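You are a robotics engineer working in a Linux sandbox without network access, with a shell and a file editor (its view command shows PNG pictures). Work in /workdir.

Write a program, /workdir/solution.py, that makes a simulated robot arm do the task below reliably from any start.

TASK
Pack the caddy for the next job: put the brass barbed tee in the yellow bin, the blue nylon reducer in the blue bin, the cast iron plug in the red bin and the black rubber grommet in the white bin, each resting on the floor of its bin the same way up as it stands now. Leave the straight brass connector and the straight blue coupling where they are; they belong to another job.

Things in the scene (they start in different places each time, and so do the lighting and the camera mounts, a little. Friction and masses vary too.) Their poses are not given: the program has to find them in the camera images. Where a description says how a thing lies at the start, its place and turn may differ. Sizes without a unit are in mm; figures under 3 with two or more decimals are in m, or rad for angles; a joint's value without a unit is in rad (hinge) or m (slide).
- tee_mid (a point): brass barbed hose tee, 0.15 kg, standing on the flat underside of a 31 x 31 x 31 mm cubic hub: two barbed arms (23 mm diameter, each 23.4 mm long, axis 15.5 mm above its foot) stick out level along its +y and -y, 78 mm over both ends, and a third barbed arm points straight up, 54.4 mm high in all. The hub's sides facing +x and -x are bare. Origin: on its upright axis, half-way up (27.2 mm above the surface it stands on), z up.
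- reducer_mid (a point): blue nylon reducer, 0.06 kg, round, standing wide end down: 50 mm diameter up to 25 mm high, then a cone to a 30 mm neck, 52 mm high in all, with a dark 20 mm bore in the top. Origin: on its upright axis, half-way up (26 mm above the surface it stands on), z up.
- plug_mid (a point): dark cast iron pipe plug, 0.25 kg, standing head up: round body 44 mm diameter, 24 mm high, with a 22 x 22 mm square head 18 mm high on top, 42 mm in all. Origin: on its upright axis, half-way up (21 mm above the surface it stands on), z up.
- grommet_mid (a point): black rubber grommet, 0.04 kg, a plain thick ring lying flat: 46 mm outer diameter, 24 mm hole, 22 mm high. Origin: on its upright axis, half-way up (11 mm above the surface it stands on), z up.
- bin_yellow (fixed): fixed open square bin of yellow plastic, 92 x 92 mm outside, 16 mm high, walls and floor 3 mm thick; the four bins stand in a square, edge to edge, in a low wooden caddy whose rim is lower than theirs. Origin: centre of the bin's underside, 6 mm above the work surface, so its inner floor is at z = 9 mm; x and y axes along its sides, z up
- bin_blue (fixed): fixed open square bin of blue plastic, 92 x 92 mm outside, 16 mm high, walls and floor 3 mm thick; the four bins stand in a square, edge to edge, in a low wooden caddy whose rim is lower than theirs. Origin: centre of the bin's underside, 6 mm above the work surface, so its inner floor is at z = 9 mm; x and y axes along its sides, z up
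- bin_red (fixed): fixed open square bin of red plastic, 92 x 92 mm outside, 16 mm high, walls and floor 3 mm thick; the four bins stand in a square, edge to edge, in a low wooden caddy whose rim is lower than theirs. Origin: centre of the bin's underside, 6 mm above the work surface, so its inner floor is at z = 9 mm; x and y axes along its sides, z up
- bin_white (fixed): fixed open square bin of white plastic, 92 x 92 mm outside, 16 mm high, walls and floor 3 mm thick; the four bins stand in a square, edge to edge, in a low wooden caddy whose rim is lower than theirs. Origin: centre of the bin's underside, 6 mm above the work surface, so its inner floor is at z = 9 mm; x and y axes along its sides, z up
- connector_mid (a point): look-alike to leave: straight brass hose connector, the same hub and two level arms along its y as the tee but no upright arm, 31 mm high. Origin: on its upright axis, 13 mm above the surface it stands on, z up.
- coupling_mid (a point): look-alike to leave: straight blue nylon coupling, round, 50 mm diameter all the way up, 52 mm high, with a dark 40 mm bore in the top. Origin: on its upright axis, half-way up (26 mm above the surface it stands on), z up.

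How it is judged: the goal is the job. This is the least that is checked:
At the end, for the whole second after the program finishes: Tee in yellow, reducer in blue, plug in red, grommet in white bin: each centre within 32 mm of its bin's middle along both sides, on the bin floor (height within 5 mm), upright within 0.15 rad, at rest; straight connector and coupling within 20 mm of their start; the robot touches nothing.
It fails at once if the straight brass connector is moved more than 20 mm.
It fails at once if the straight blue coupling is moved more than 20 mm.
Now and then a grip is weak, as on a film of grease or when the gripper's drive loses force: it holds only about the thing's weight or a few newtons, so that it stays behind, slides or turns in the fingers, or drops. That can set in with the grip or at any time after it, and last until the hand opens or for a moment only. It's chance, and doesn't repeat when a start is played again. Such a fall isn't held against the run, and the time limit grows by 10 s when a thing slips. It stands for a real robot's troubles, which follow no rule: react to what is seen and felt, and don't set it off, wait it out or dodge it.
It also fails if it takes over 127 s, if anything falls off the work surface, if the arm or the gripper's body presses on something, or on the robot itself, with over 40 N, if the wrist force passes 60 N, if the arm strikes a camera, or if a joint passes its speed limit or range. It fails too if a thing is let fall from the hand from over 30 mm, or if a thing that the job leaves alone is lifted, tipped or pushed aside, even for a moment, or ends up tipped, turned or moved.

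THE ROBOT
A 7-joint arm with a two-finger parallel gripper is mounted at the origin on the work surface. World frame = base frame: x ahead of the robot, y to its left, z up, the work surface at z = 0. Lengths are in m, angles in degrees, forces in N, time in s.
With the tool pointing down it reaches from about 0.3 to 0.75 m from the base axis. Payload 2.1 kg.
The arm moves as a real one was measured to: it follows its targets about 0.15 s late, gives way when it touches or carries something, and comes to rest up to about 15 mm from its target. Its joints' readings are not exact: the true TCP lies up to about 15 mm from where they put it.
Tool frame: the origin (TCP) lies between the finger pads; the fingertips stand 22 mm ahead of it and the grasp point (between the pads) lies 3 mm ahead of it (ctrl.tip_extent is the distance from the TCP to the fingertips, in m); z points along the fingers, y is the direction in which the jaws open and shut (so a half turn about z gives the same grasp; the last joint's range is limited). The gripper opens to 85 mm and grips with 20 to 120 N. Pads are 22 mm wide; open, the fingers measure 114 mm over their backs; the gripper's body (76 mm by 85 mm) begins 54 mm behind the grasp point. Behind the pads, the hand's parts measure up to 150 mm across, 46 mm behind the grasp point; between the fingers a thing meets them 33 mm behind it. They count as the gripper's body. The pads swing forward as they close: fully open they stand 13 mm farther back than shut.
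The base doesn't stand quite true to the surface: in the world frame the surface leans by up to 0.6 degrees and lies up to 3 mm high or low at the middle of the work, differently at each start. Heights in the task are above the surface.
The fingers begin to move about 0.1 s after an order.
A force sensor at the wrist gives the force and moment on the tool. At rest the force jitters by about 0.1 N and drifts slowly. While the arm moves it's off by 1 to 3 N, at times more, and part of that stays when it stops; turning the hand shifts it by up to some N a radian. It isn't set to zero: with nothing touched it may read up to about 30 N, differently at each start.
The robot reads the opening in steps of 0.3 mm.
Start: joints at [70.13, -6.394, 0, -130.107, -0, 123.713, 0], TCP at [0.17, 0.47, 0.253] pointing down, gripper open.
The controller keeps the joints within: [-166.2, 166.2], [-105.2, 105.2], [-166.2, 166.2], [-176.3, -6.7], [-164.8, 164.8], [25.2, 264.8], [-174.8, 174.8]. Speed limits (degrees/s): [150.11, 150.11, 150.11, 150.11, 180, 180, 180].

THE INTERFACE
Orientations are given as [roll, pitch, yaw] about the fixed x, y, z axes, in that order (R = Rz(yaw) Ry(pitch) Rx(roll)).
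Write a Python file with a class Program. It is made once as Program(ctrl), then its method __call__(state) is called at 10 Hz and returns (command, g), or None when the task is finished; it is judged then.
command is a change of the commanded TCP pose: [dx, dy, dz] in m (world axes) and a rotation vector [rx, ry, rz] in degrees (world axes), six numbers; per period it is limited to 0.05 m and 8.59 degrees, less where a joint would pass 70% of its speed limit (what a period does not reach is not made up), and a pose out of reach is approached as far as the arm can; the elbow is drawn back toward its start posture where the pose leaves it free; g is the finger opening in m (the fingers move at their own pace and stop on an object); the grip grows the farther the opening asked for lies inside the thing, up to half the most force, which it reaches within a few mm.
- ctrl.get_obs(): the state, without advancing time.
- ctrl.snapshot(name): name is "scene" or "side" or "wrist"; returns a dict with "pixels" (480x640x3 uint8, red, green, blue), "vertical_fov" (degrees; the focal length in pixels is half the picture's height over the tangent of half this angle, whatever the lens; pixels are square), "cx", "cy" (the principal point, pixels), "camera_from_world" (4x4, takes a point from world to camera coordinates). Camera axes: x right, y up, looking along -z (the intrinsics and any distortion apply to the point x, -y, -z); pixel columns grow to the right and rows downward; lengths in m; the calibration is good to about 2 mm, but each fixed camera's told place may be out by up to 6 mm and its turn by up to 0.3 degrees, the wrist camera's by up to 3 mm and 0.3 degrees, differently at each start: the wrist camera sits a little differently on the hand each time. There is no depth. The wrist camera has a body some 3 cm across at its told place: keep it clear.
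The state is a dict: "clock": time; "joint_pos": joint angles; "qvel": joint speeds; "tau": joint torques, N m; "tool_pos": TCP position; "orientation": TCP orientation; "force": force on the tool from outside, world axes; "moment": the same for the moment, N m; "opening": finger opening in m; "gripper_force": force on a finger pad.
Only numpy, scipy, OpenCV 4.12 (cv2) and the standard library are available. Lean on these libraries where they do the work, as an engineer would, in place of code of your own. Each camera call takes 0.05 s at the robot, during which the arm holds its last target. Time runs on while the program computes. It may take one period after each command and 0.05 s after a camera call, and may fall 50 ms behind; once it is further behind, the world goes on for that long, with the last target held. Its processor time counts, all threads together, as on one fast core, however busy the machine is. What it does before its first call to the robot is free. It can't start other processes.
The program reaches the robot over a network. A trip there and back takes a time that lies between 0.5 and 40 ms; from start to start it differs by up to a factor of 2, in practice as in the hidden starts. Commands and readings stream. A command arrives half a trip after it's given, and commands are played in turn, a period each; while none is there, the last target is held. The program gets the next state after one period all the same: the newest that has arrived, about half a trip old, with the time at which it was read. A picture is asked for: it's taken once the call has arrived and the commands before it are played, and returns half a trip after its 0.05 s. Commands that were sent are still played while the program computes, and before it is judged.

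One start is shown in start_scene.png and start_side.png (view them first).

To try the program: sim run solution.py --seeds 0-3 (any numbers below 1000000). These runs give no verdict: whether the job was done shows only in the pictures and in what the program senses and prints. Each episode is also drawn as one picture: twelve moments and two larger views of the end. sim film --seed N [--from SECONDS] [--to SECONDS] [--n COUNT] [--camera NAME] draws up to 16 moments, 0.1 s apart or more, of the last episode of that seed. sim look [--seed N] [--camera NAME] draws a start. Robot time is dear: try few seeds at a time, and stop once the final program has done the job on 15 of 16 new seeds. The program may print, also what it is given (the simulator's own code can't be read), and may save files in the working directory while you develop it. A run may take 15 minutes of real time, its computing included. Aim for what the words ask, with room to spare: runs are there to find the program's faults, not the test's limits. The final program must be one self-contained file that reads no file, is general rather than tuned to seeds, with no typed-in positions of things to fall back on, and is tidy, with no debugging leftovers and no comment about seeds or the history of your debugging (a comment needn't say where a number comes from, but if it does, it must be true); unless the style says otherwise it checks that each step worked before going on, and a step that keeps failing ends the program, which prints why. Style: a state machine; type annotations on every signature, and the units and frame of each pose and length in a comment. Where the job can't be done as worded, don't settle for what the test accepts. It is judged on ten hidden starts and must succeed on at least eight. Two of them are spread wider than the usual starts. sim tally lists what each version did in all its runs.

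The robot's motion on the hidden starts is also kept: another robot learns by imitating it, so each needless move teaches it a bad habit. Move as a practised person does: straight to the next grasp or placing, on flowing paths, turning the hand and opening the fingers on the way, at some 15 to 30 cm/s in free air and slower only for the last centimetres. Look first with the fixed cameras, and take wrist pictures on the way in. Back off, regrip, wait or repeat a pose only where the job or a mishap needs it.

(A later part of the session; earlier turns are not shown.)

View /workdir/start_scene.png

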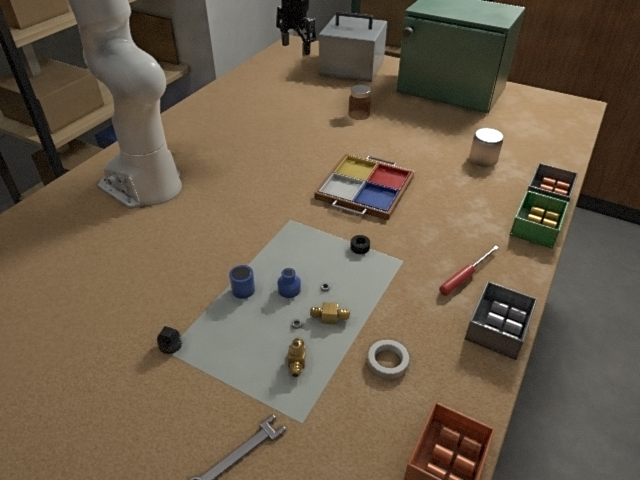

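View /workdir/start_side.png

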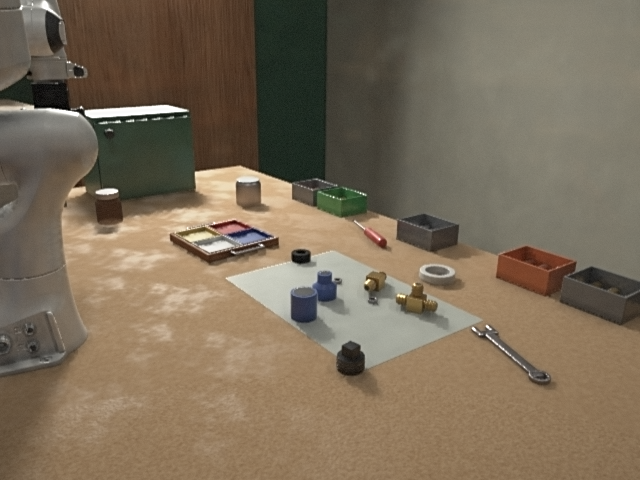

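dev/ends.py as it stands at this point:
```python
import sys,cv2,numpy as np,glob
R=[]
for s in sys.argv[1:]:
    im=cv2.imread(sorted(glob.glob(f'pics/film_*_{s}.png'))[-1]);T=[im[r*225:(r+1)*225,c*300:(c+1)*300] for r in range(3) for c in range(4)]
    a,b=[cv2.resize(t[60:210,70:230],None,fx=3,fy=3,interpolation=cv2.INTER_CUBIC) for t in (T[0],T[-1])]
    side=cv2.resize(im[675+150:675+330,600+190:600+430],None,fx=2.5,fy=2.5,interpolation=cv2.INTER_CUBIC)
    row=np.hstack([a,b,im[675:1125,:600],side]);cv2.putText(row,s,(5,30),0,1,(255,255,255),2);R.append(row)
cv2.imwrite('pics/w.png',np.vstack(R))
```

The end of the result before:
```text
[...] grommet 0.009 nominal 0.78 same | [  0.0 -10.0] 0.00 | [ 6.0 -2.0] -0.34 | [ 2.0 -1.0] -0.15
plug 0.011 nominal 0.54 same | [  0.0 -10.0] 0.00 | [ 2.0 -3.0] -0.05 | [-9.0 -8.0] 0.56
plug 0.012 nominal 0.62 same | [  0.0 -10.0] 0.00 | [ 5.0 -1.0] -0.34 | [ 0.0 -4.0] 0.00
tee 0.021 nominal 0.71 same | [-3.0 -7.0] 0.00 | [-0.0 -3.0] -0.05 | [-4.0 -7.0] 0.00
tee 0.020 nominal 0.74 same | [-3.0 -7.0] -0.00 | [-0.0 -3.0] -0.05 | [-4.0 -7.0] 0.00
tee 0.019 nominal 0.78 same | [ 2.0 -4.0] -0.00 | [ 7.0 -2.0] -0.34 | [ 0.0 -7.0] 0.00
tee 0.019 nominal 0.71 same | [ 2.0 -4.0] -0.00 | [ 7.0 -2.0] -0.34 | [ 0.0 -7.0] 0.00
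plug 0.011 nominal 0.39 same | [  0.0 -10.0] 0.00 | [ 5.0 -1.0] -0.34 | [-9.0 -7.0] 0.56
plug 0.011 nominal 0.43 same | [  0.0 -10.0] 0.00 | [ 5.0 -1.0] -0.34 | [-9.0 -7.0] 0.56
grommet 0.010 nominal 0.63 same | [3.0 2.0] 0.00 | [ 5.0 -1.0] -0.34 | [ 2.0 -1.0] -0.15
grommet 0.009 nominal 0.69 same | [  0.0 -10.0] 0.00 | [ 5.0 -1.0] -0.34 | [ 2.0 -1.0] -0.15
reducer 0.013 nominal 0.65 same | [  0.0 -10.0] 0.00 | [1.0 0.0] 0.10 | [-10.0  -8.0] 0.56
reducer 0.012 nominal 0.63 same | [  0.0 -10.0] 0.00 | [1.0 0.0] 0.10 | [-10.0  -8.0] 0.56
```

```bash
cd /workdir && sim run solution.py --seeds 108-111; sim tally | tail -1; python dev/ends.py 108 109 110 111
```

View /workdir/pics/w.png

```text
seed 108: ran (35.43 s, 0.58 s of it while the program computed)
  peaks (forces smoothed over 0.04 s; joint_speed as a share of its limit): {'wrist_N': 14.77, 'joint_speed': 0.28}
  printed:
    All four parts stand in their bins.
seed 109: ran (32.59 s, 0.83 s of it while the program computed)
  peaks (forces smoothed over 0.04 s; joint_speed as a share of its limit): {'wrist_N': 16.16, 'joint_speed': 0.39}
  printed:
    The tee has shifted in the fingers.
    All four parts stand in their bins.
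seed 110: ran (30.51 s, 0.66 s of it while the program computed)
  peaks (forces smoothed over 0.04 s; joint_speed as a share of its limit): {'wrist_N': 10.24, 'joint_speed': 0.37}
  printed:
    All four parts stand in their bins.
seed 111: ran (32.43 s, 0.52 s of it while the program computed)
  peaks (forces smoothed over 0.04 s; joint_speed as a share of its limit): {'wrist_N': 11.4, 'joint_speed': 0.27}
  printed:
    All four parts stand in their bins.
seed 108 drawn, picture: /workdir/pics/film_68_108.png
seed 109 drawn, picture: /workdir/pics/film_68_109.png
seed 110 drawn, picture: /workdir/pics/film_68_110.png
seed 111 drawn, picture: /workdir/pics/film_68_111.png
4 run
version 9, solution.py as it stands: 12 runs, on seeds 100-111; peak wrist force 17 N, highest fall 0 mm, largest shift of a thing to be left alone 0 mm
```

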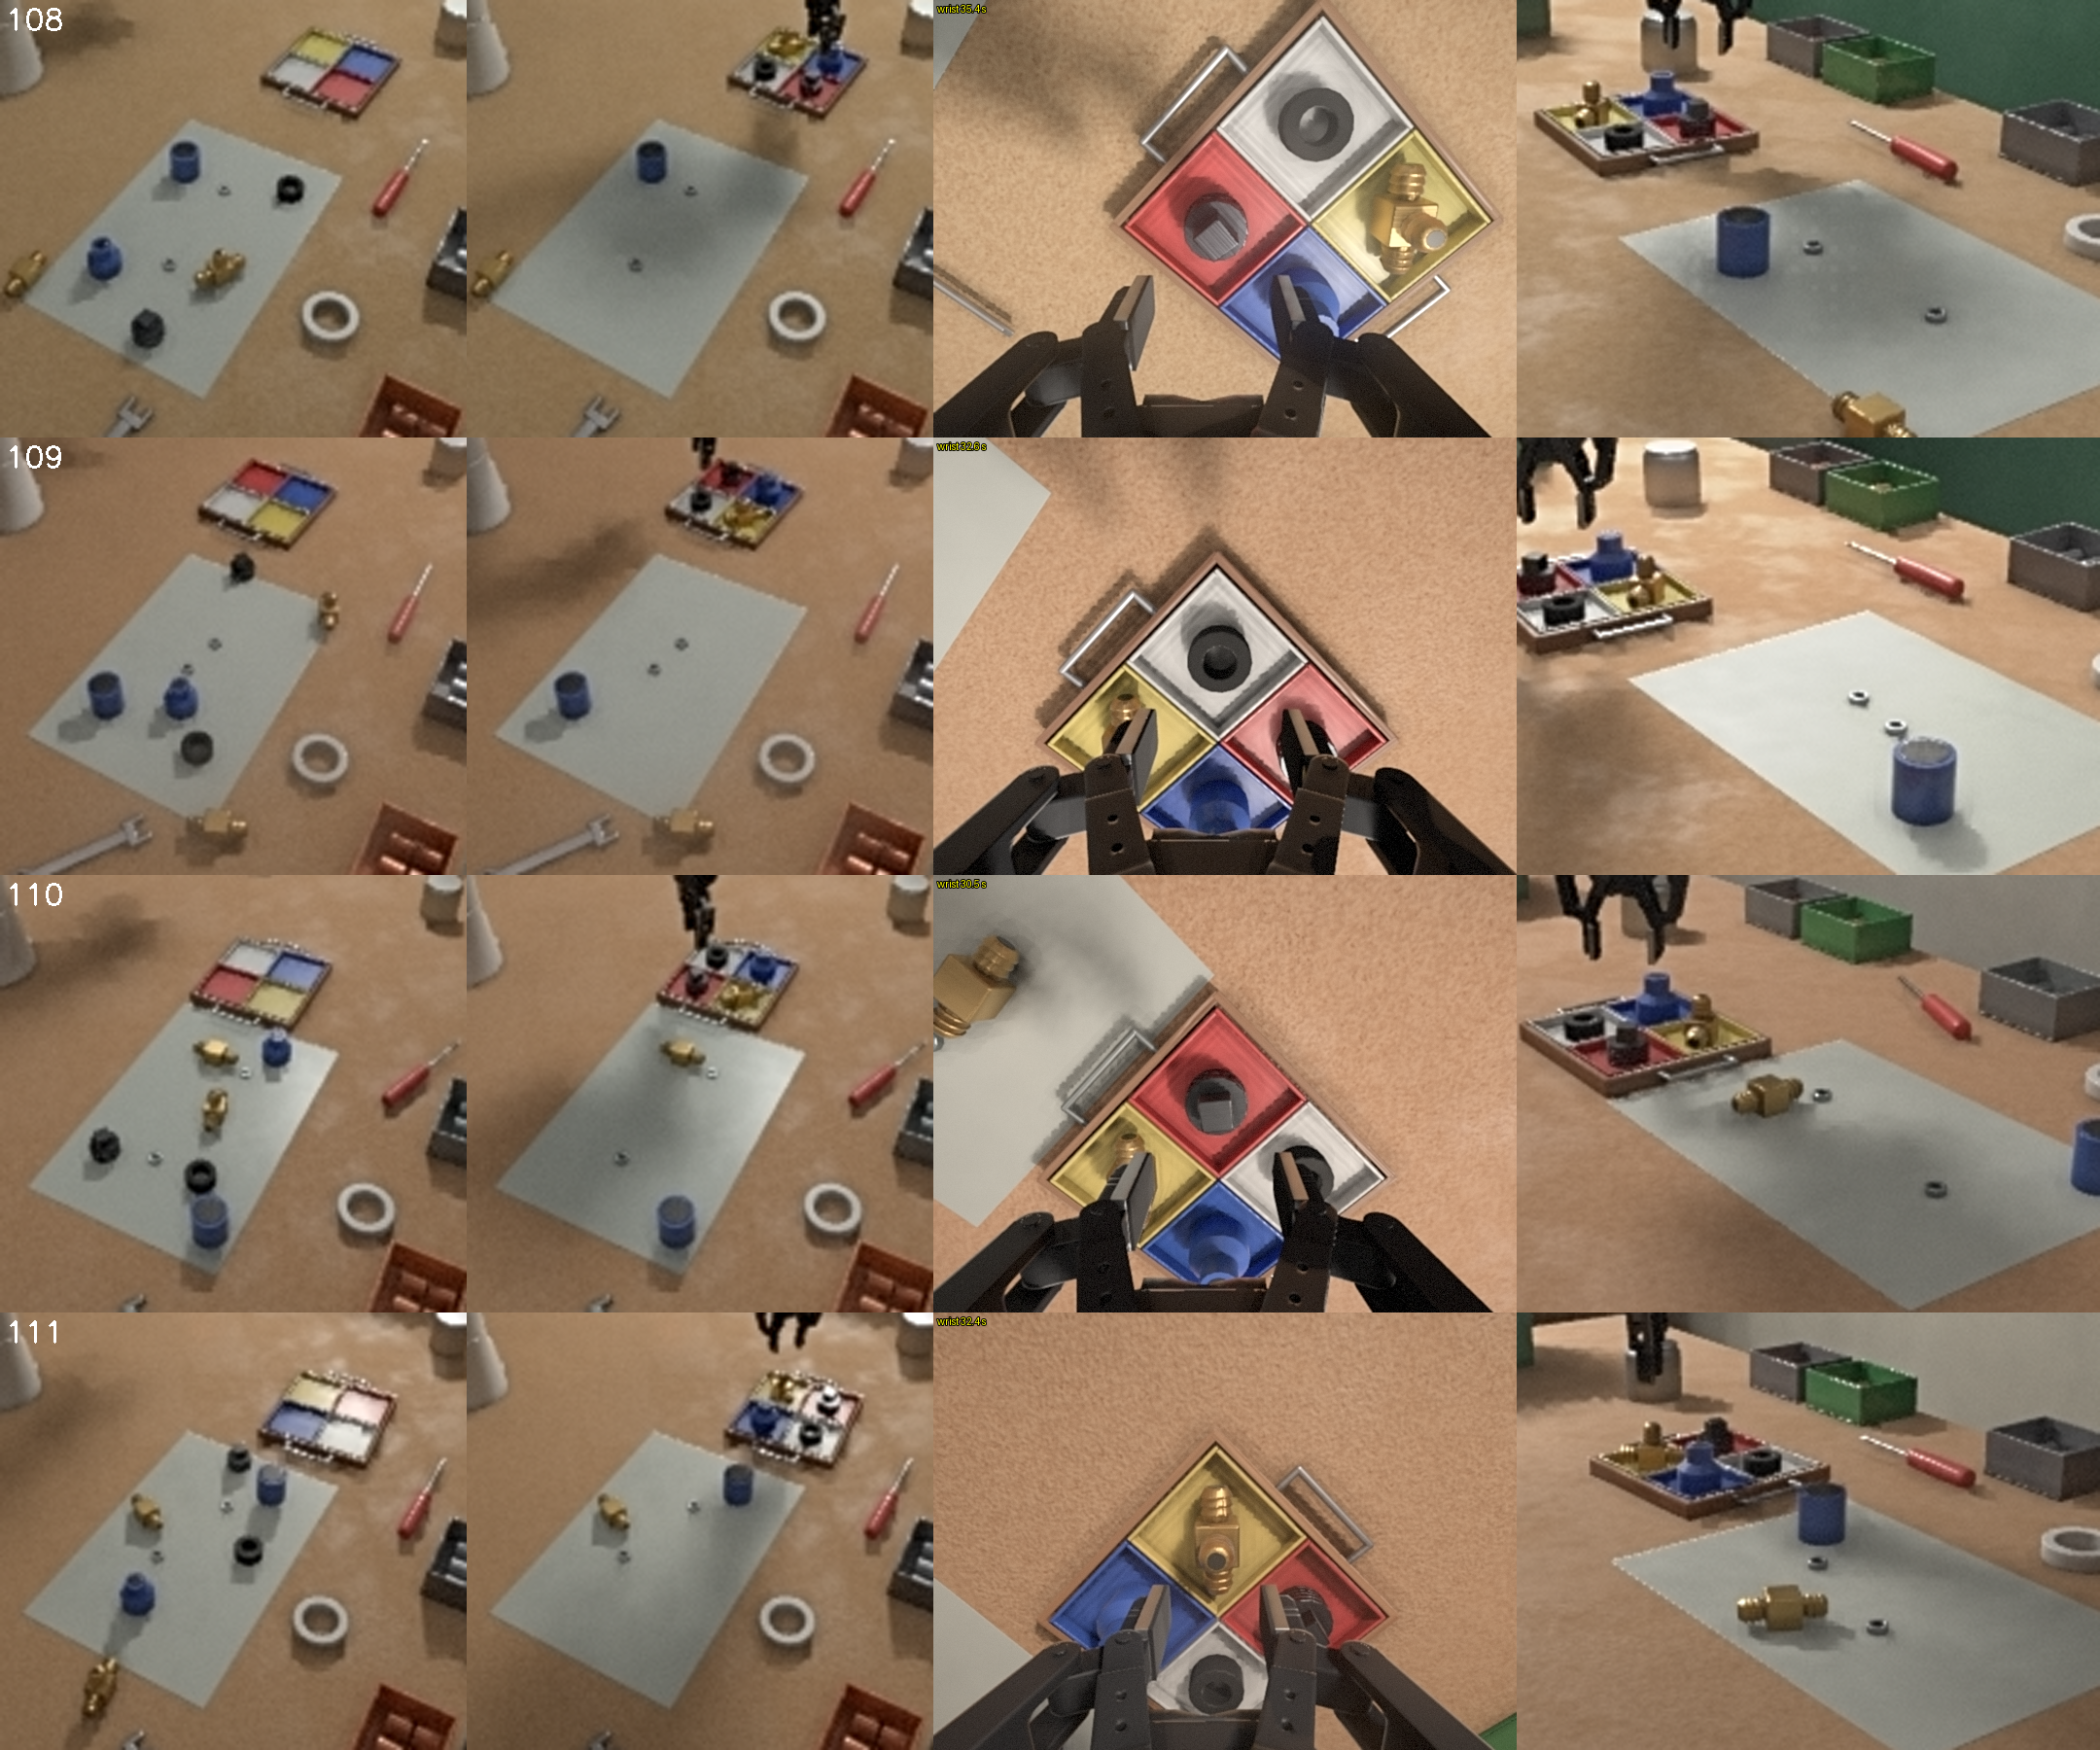

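```bash
cd /workdir && sim film --seed 109 --from 10.4 --to 15.5 --n 16 --camera wrist; sim run solution.py --seeds 112-115; sim tally; python dev/ends.py 112 113 114 115
```

View /workdir/pics/w.png

View /workdir/pics/part_4_109.png

```text
picture: /workdir/pics/part_4_109.png
seed 112: ran (36.8 s, 0.86 s of it while the program computed)
  peaks (forces smoothed over 0.04 s; joint_speed as a share of its limit): {'wrist_N': 10.42, 'joint_speed': 0.26}
  printed:
    The tee has shifted in the fingers.
    The grommet has shifted in the fingers.
    All four parts stand in their bins.
seed 113: ran (33.45 s, 0.52 s of it while the program computed)
  peaks (forces smoothed over 0.04 s; joint_speed as a share of its limit): {'wrist_N': 11.35, 'joint_speed': 0.29}
  printed:
    All four parts stand in their bins.
seed 114: ran (33.44 s, 0.53 s of it while the program computed)
  peaks (forces smoothed over 0.04 s; joint_speed as a share of its limit): {'wrist_N': 10.03, 'joint_speed': 0.29}
  printed:
    All four parts stand in their bins.
seed 115: ran (33.49 s, 0.53 s of it while the program computed)
  peaks (forces smoothed over 0.04 s; joint_speed as a share of its limit): {'wrist_N': 9.97, 'joint_speed': 0.24}
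  printed:
    All four parts stand in their bins.
seed 112 drawn, picture: /workdir/pics/film_72_112.png
seed 113 drawn, picture: /workdir/pics/film_72_113.png
seed 114 drawn, picture: /workdir/pics/film_72_114.png
seed 115 drawn, picture: /workdir/pics/film_72_115.png
4 run
version 1, dev/grab.py: 40 runs, on seeds 0-39; peak wrist force 0 N, highest fall 0 mm, largest shift of a thing to be left alone 0 mm
version 2, dev/tour.py: 1 runs, on seeds 0; peak wrist force 3 N, highest fall 0 mm, largest shift of a thing to be left alone 0 mm
version 3, dev/try.py: 1 runs, on seeds 0; peak wrist force 12 N, highest fall 0 mm, largest shift of a thing to be left alone 0 mm
version 4, dev/try.py: 4 runs, on seeds 1-4; peak wrist force 14 N, highest fall 0 mm, largest shift of a thing to be left alone 0 mm
version 5, dev/try.py: 3 runs, on seeds 5-7; peak wrist force 20 N, highest fall 1 mm, largest shift of a thing to be left alone 0 mm
version 6, dev/try.py: 2 runs, on seeds 9-10; peak wrist force 25 N, highest fall 48 mm, largest shift of a thing to be left alone 0 mm
version 7, dev/try.py: 2 runs, on seeds 9-10; peak wrist force 13 N, highest fall 35 mm, largest shift of a thing to be left alone 0 mm
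version 8, dev/try.py: 3 runs, on seeds 11-13; peak wrist force 13 N, highest fall 50 mm, largest shift of a thing to be left alone 8 mm
version 9, solution.py as it stands: 16 runs, on seeds 100-115; peak wrist force 17 N, highest fall 1 mm, largest shift of a thing to be left alone 0 mm
```

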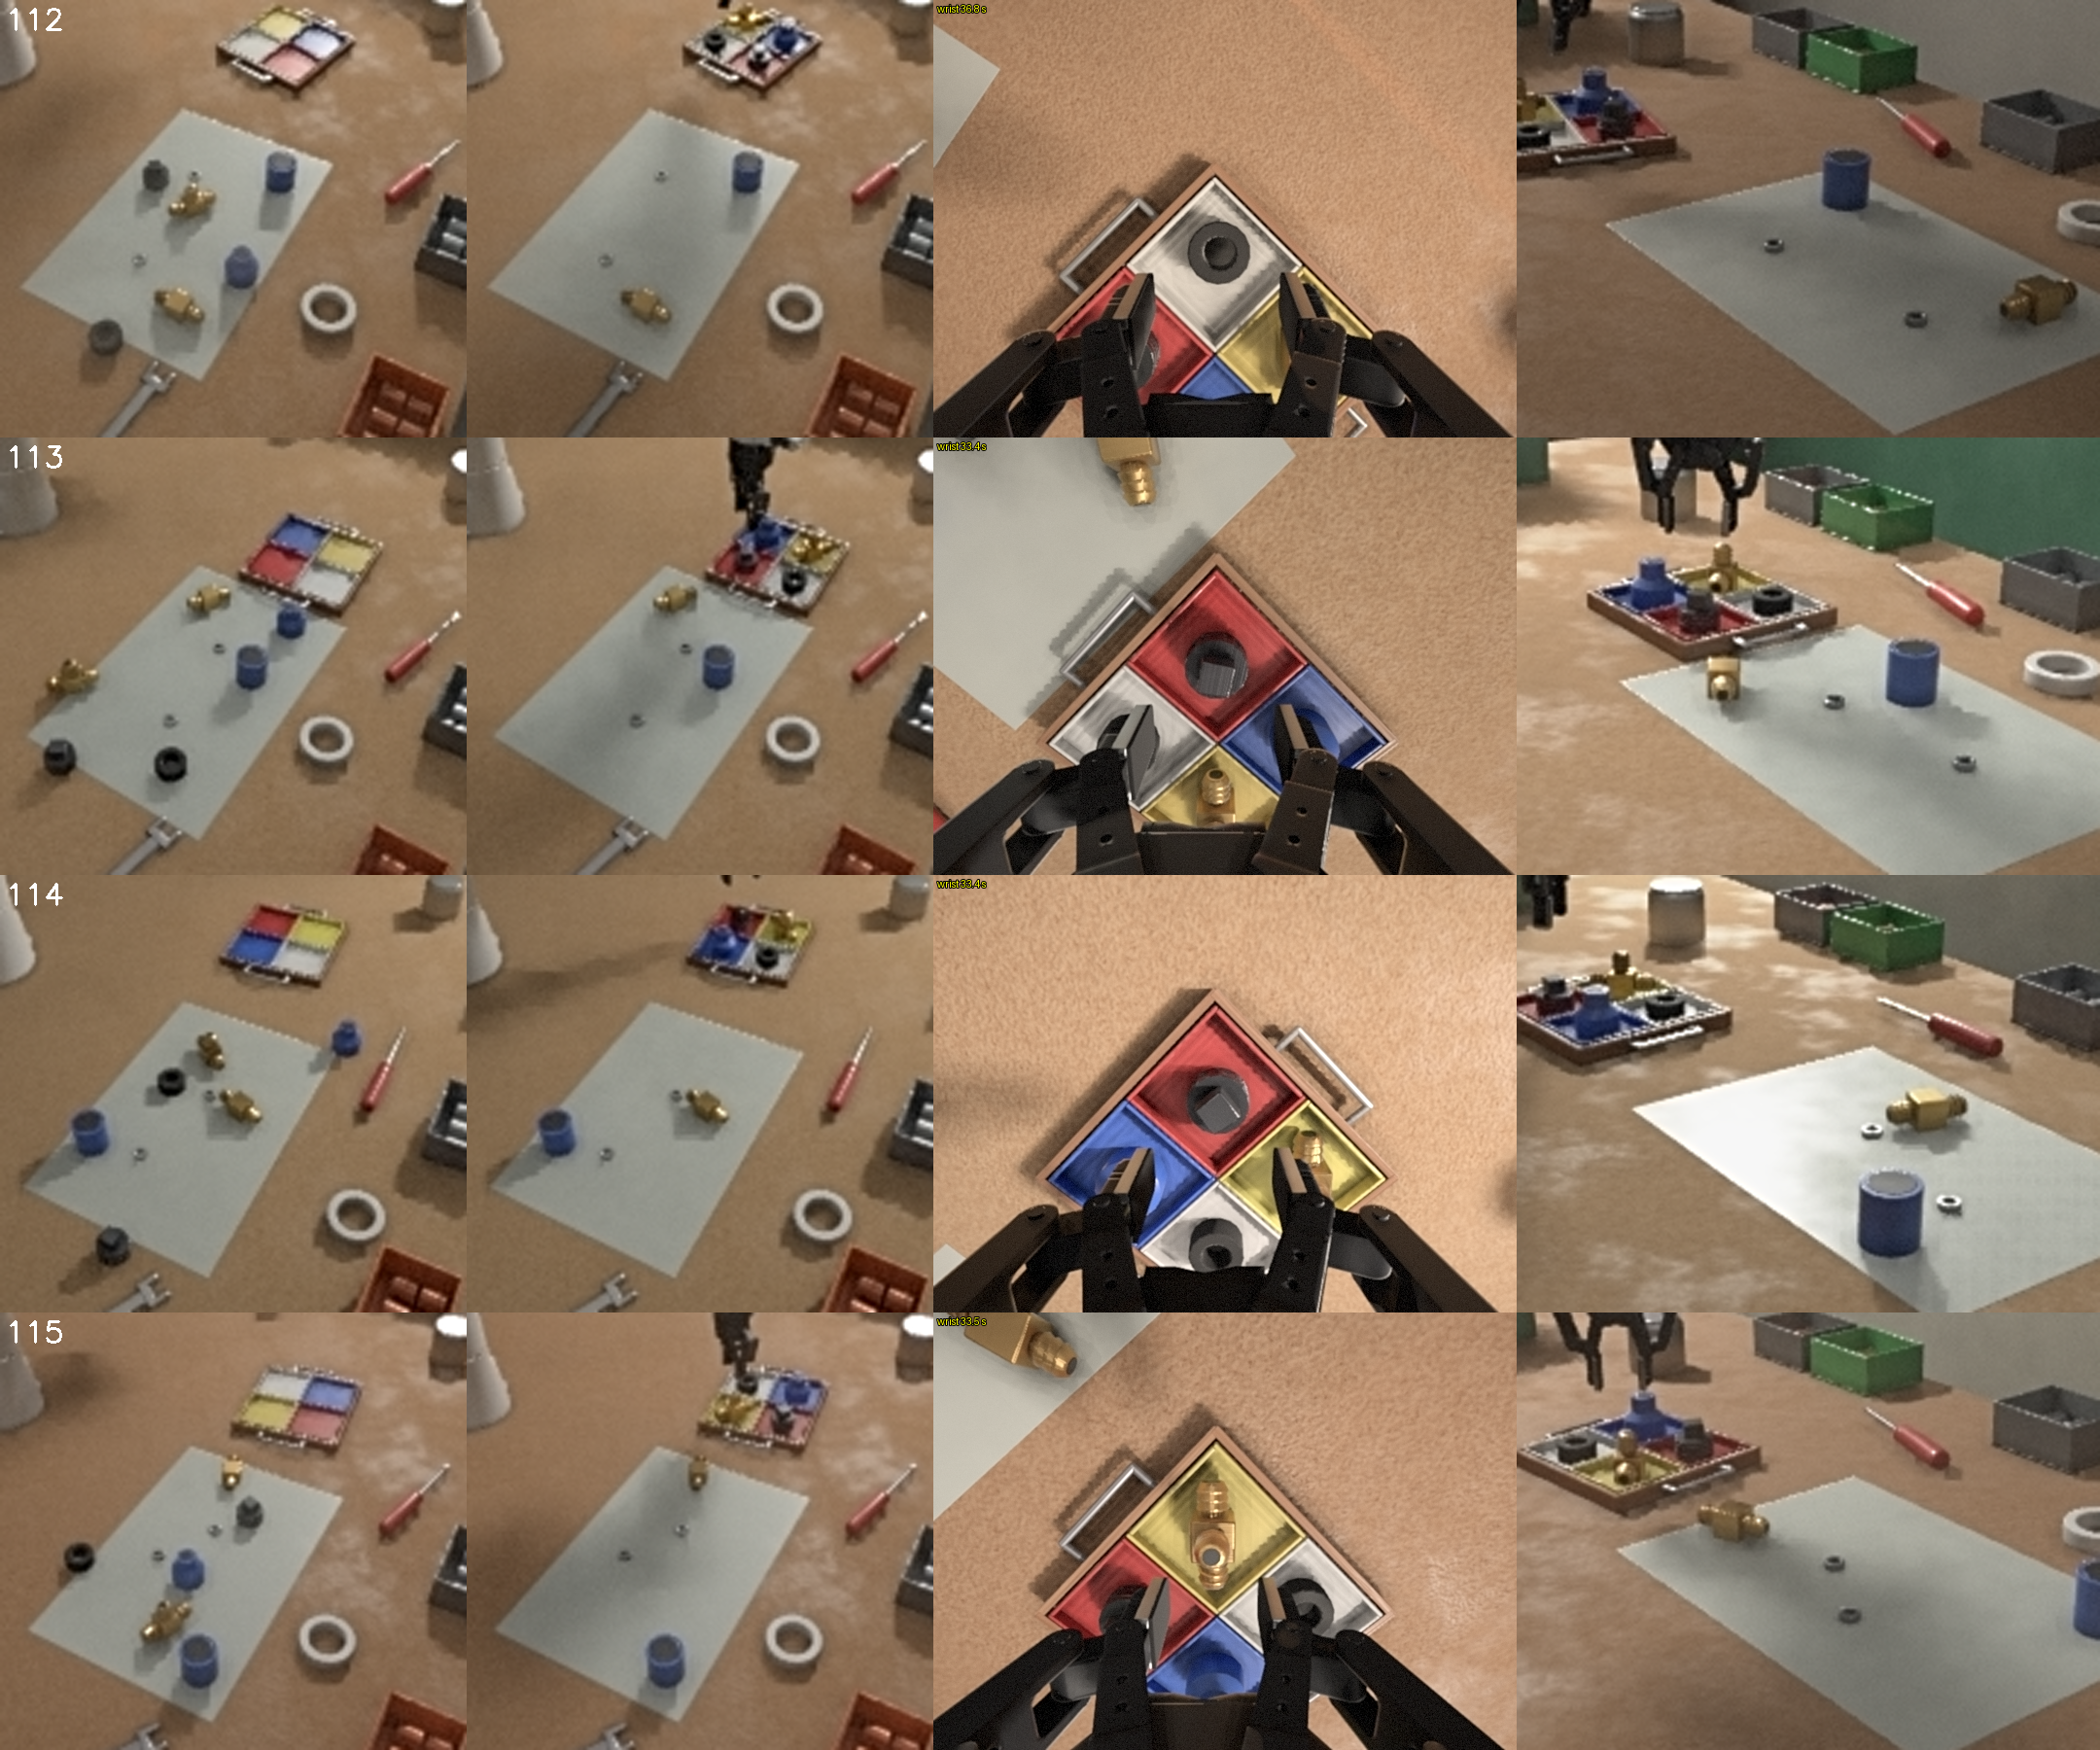

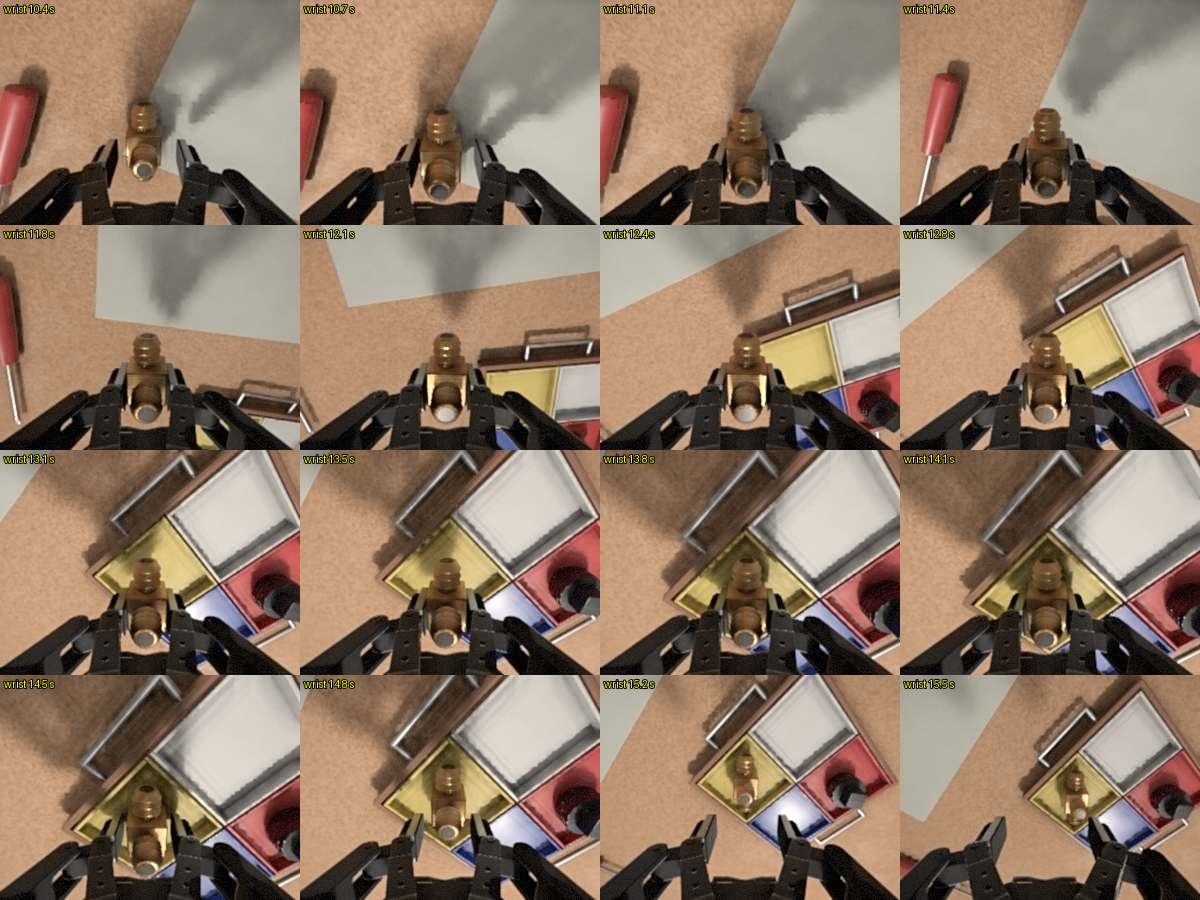

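```bash
cd /workdir && sim film --seed 112 --from 11.5 --to 17 --n 12 --camera wrist; sim film --seed 112 --from 31 --to 36 --n 12 --camera wrist; python - <<'E'
import cv2,numpy as np,glob
a,b=[cv2.imread(f) for f in sorted(glob.glob('pics/part_*_112.png'))];e=cv2.imread('pics/film_72_112.png')[675:,600:]
e=cv2.resize(e[130:260,130:330],(1200,780),interpolation=cv2.INTER_CUBIC)
L=np.vstack([a,b]);R=np.zeros_like(L);R[:780]=e;cv2.imwrite('pics/w.png',np.hstack([L,R]))
E
cmp solution.py <(cat dev/p1_vision.py dev/p2_control.py) && grep -n -i "seed\|debug\|todo:\|open(" solution.py; wc -l solution.py
```

View /workdir/pics/w.png

```text
picture: /workdir/pics/part_5_112.png
picture: /workdir/pics/part_6_112.png
994:        self.todo: list[Kind] = []
1279:        if not self.todo:
1475 solution.py
```

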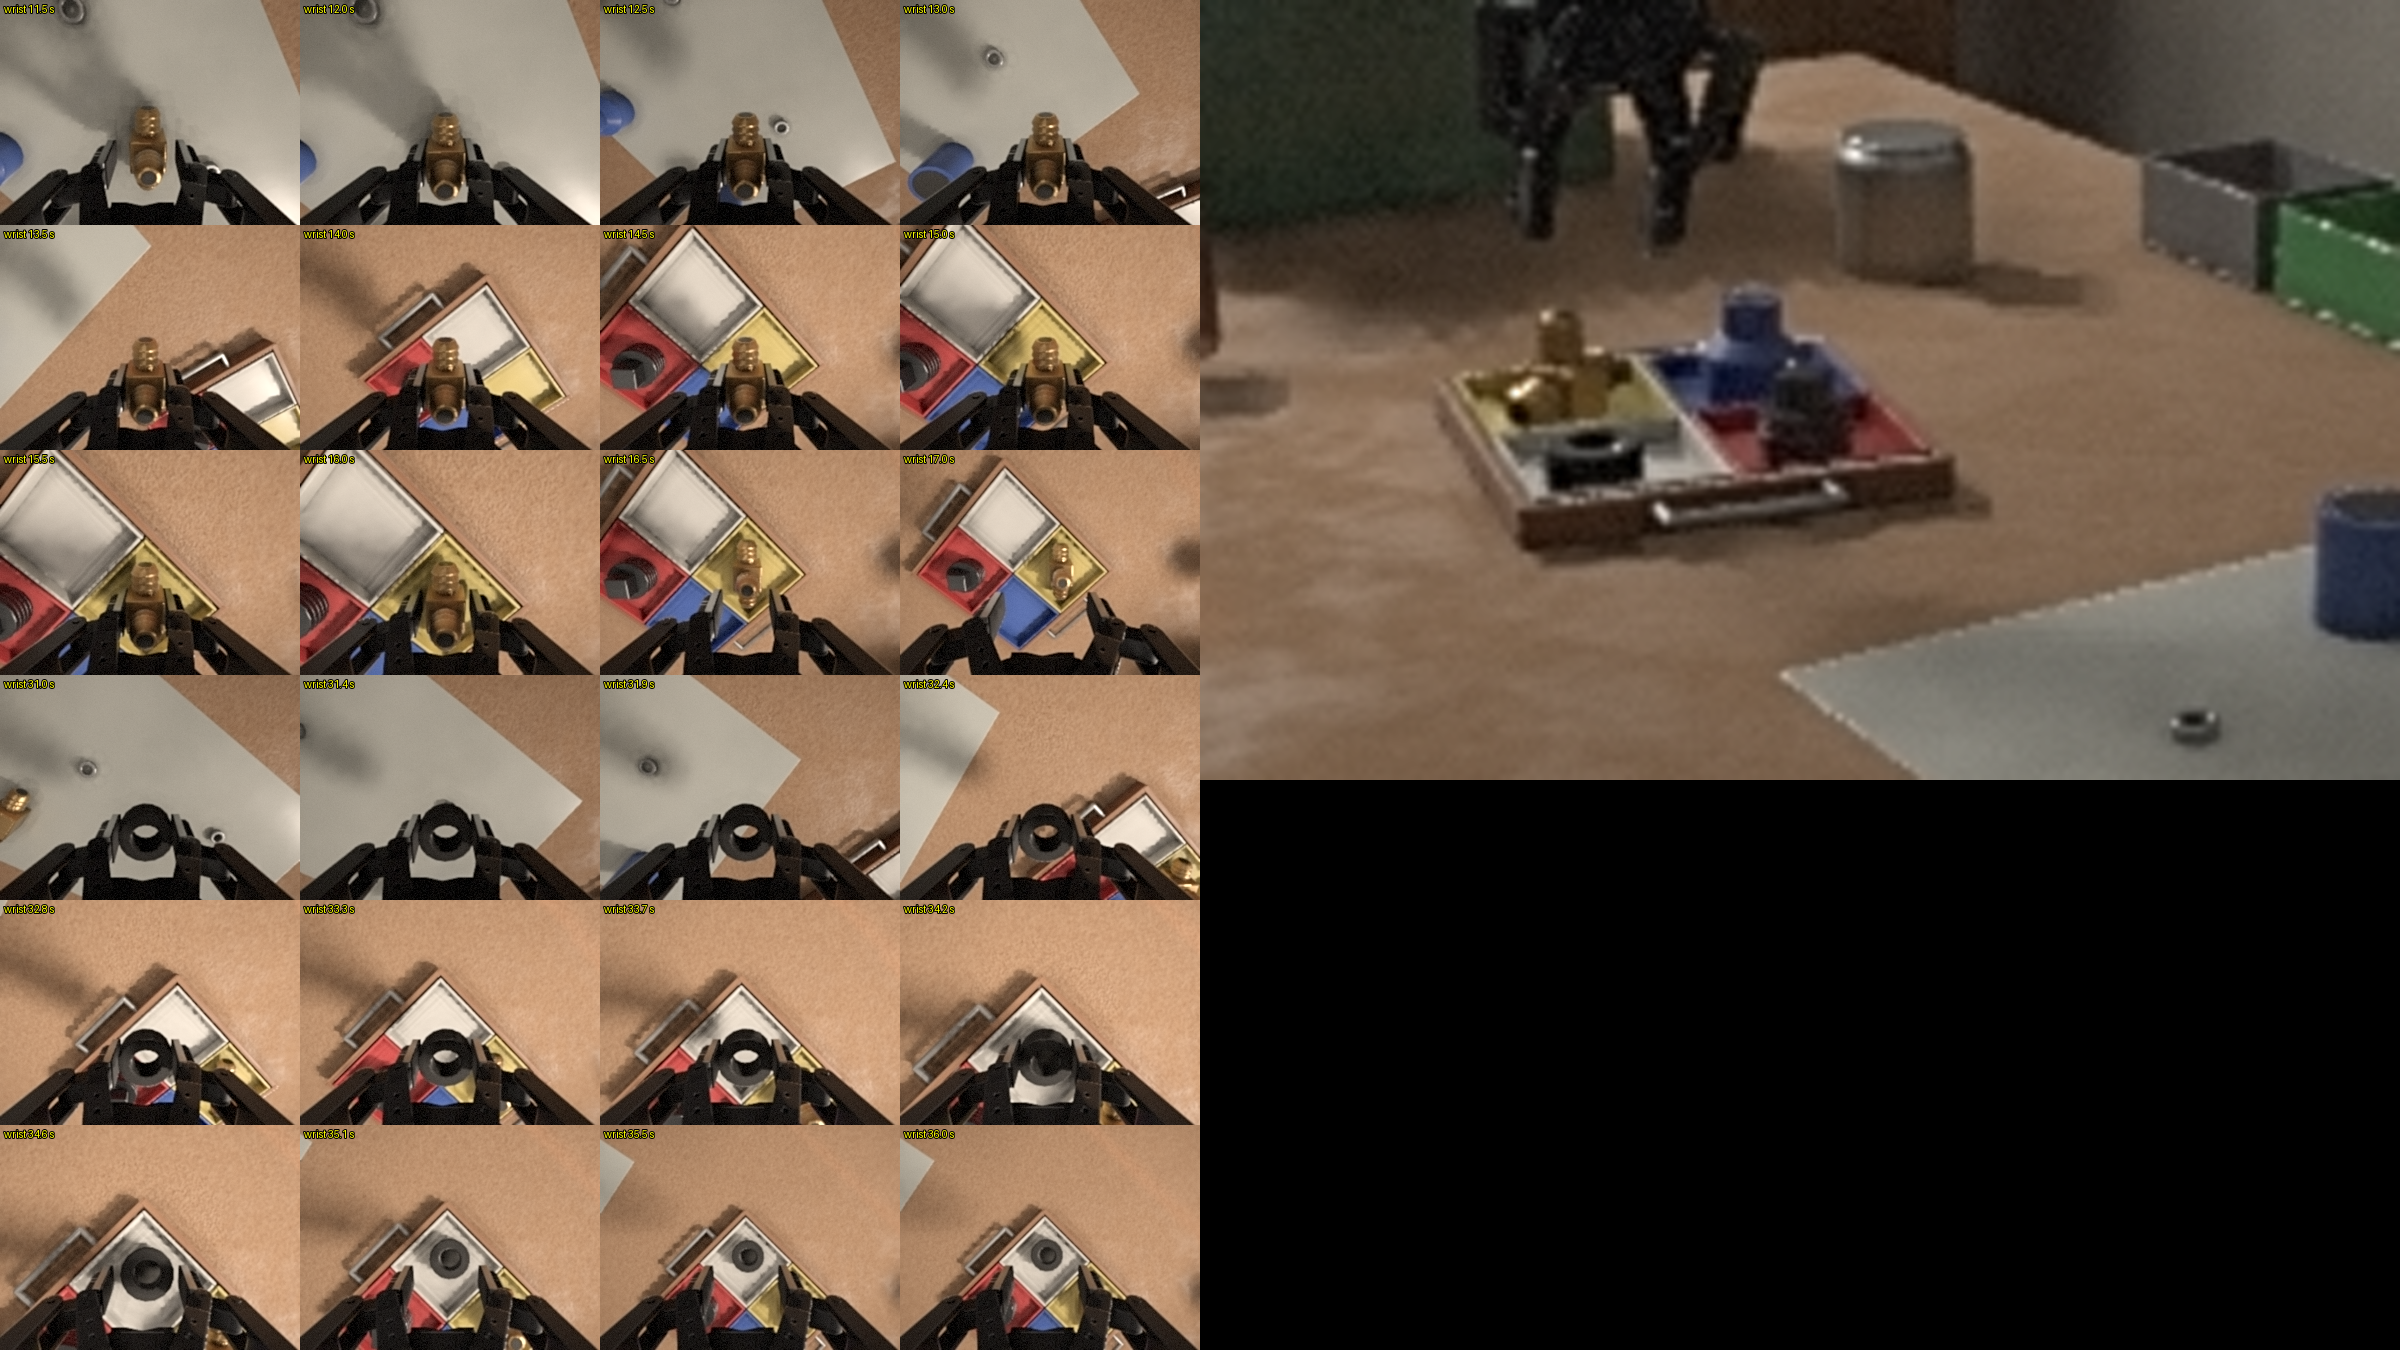

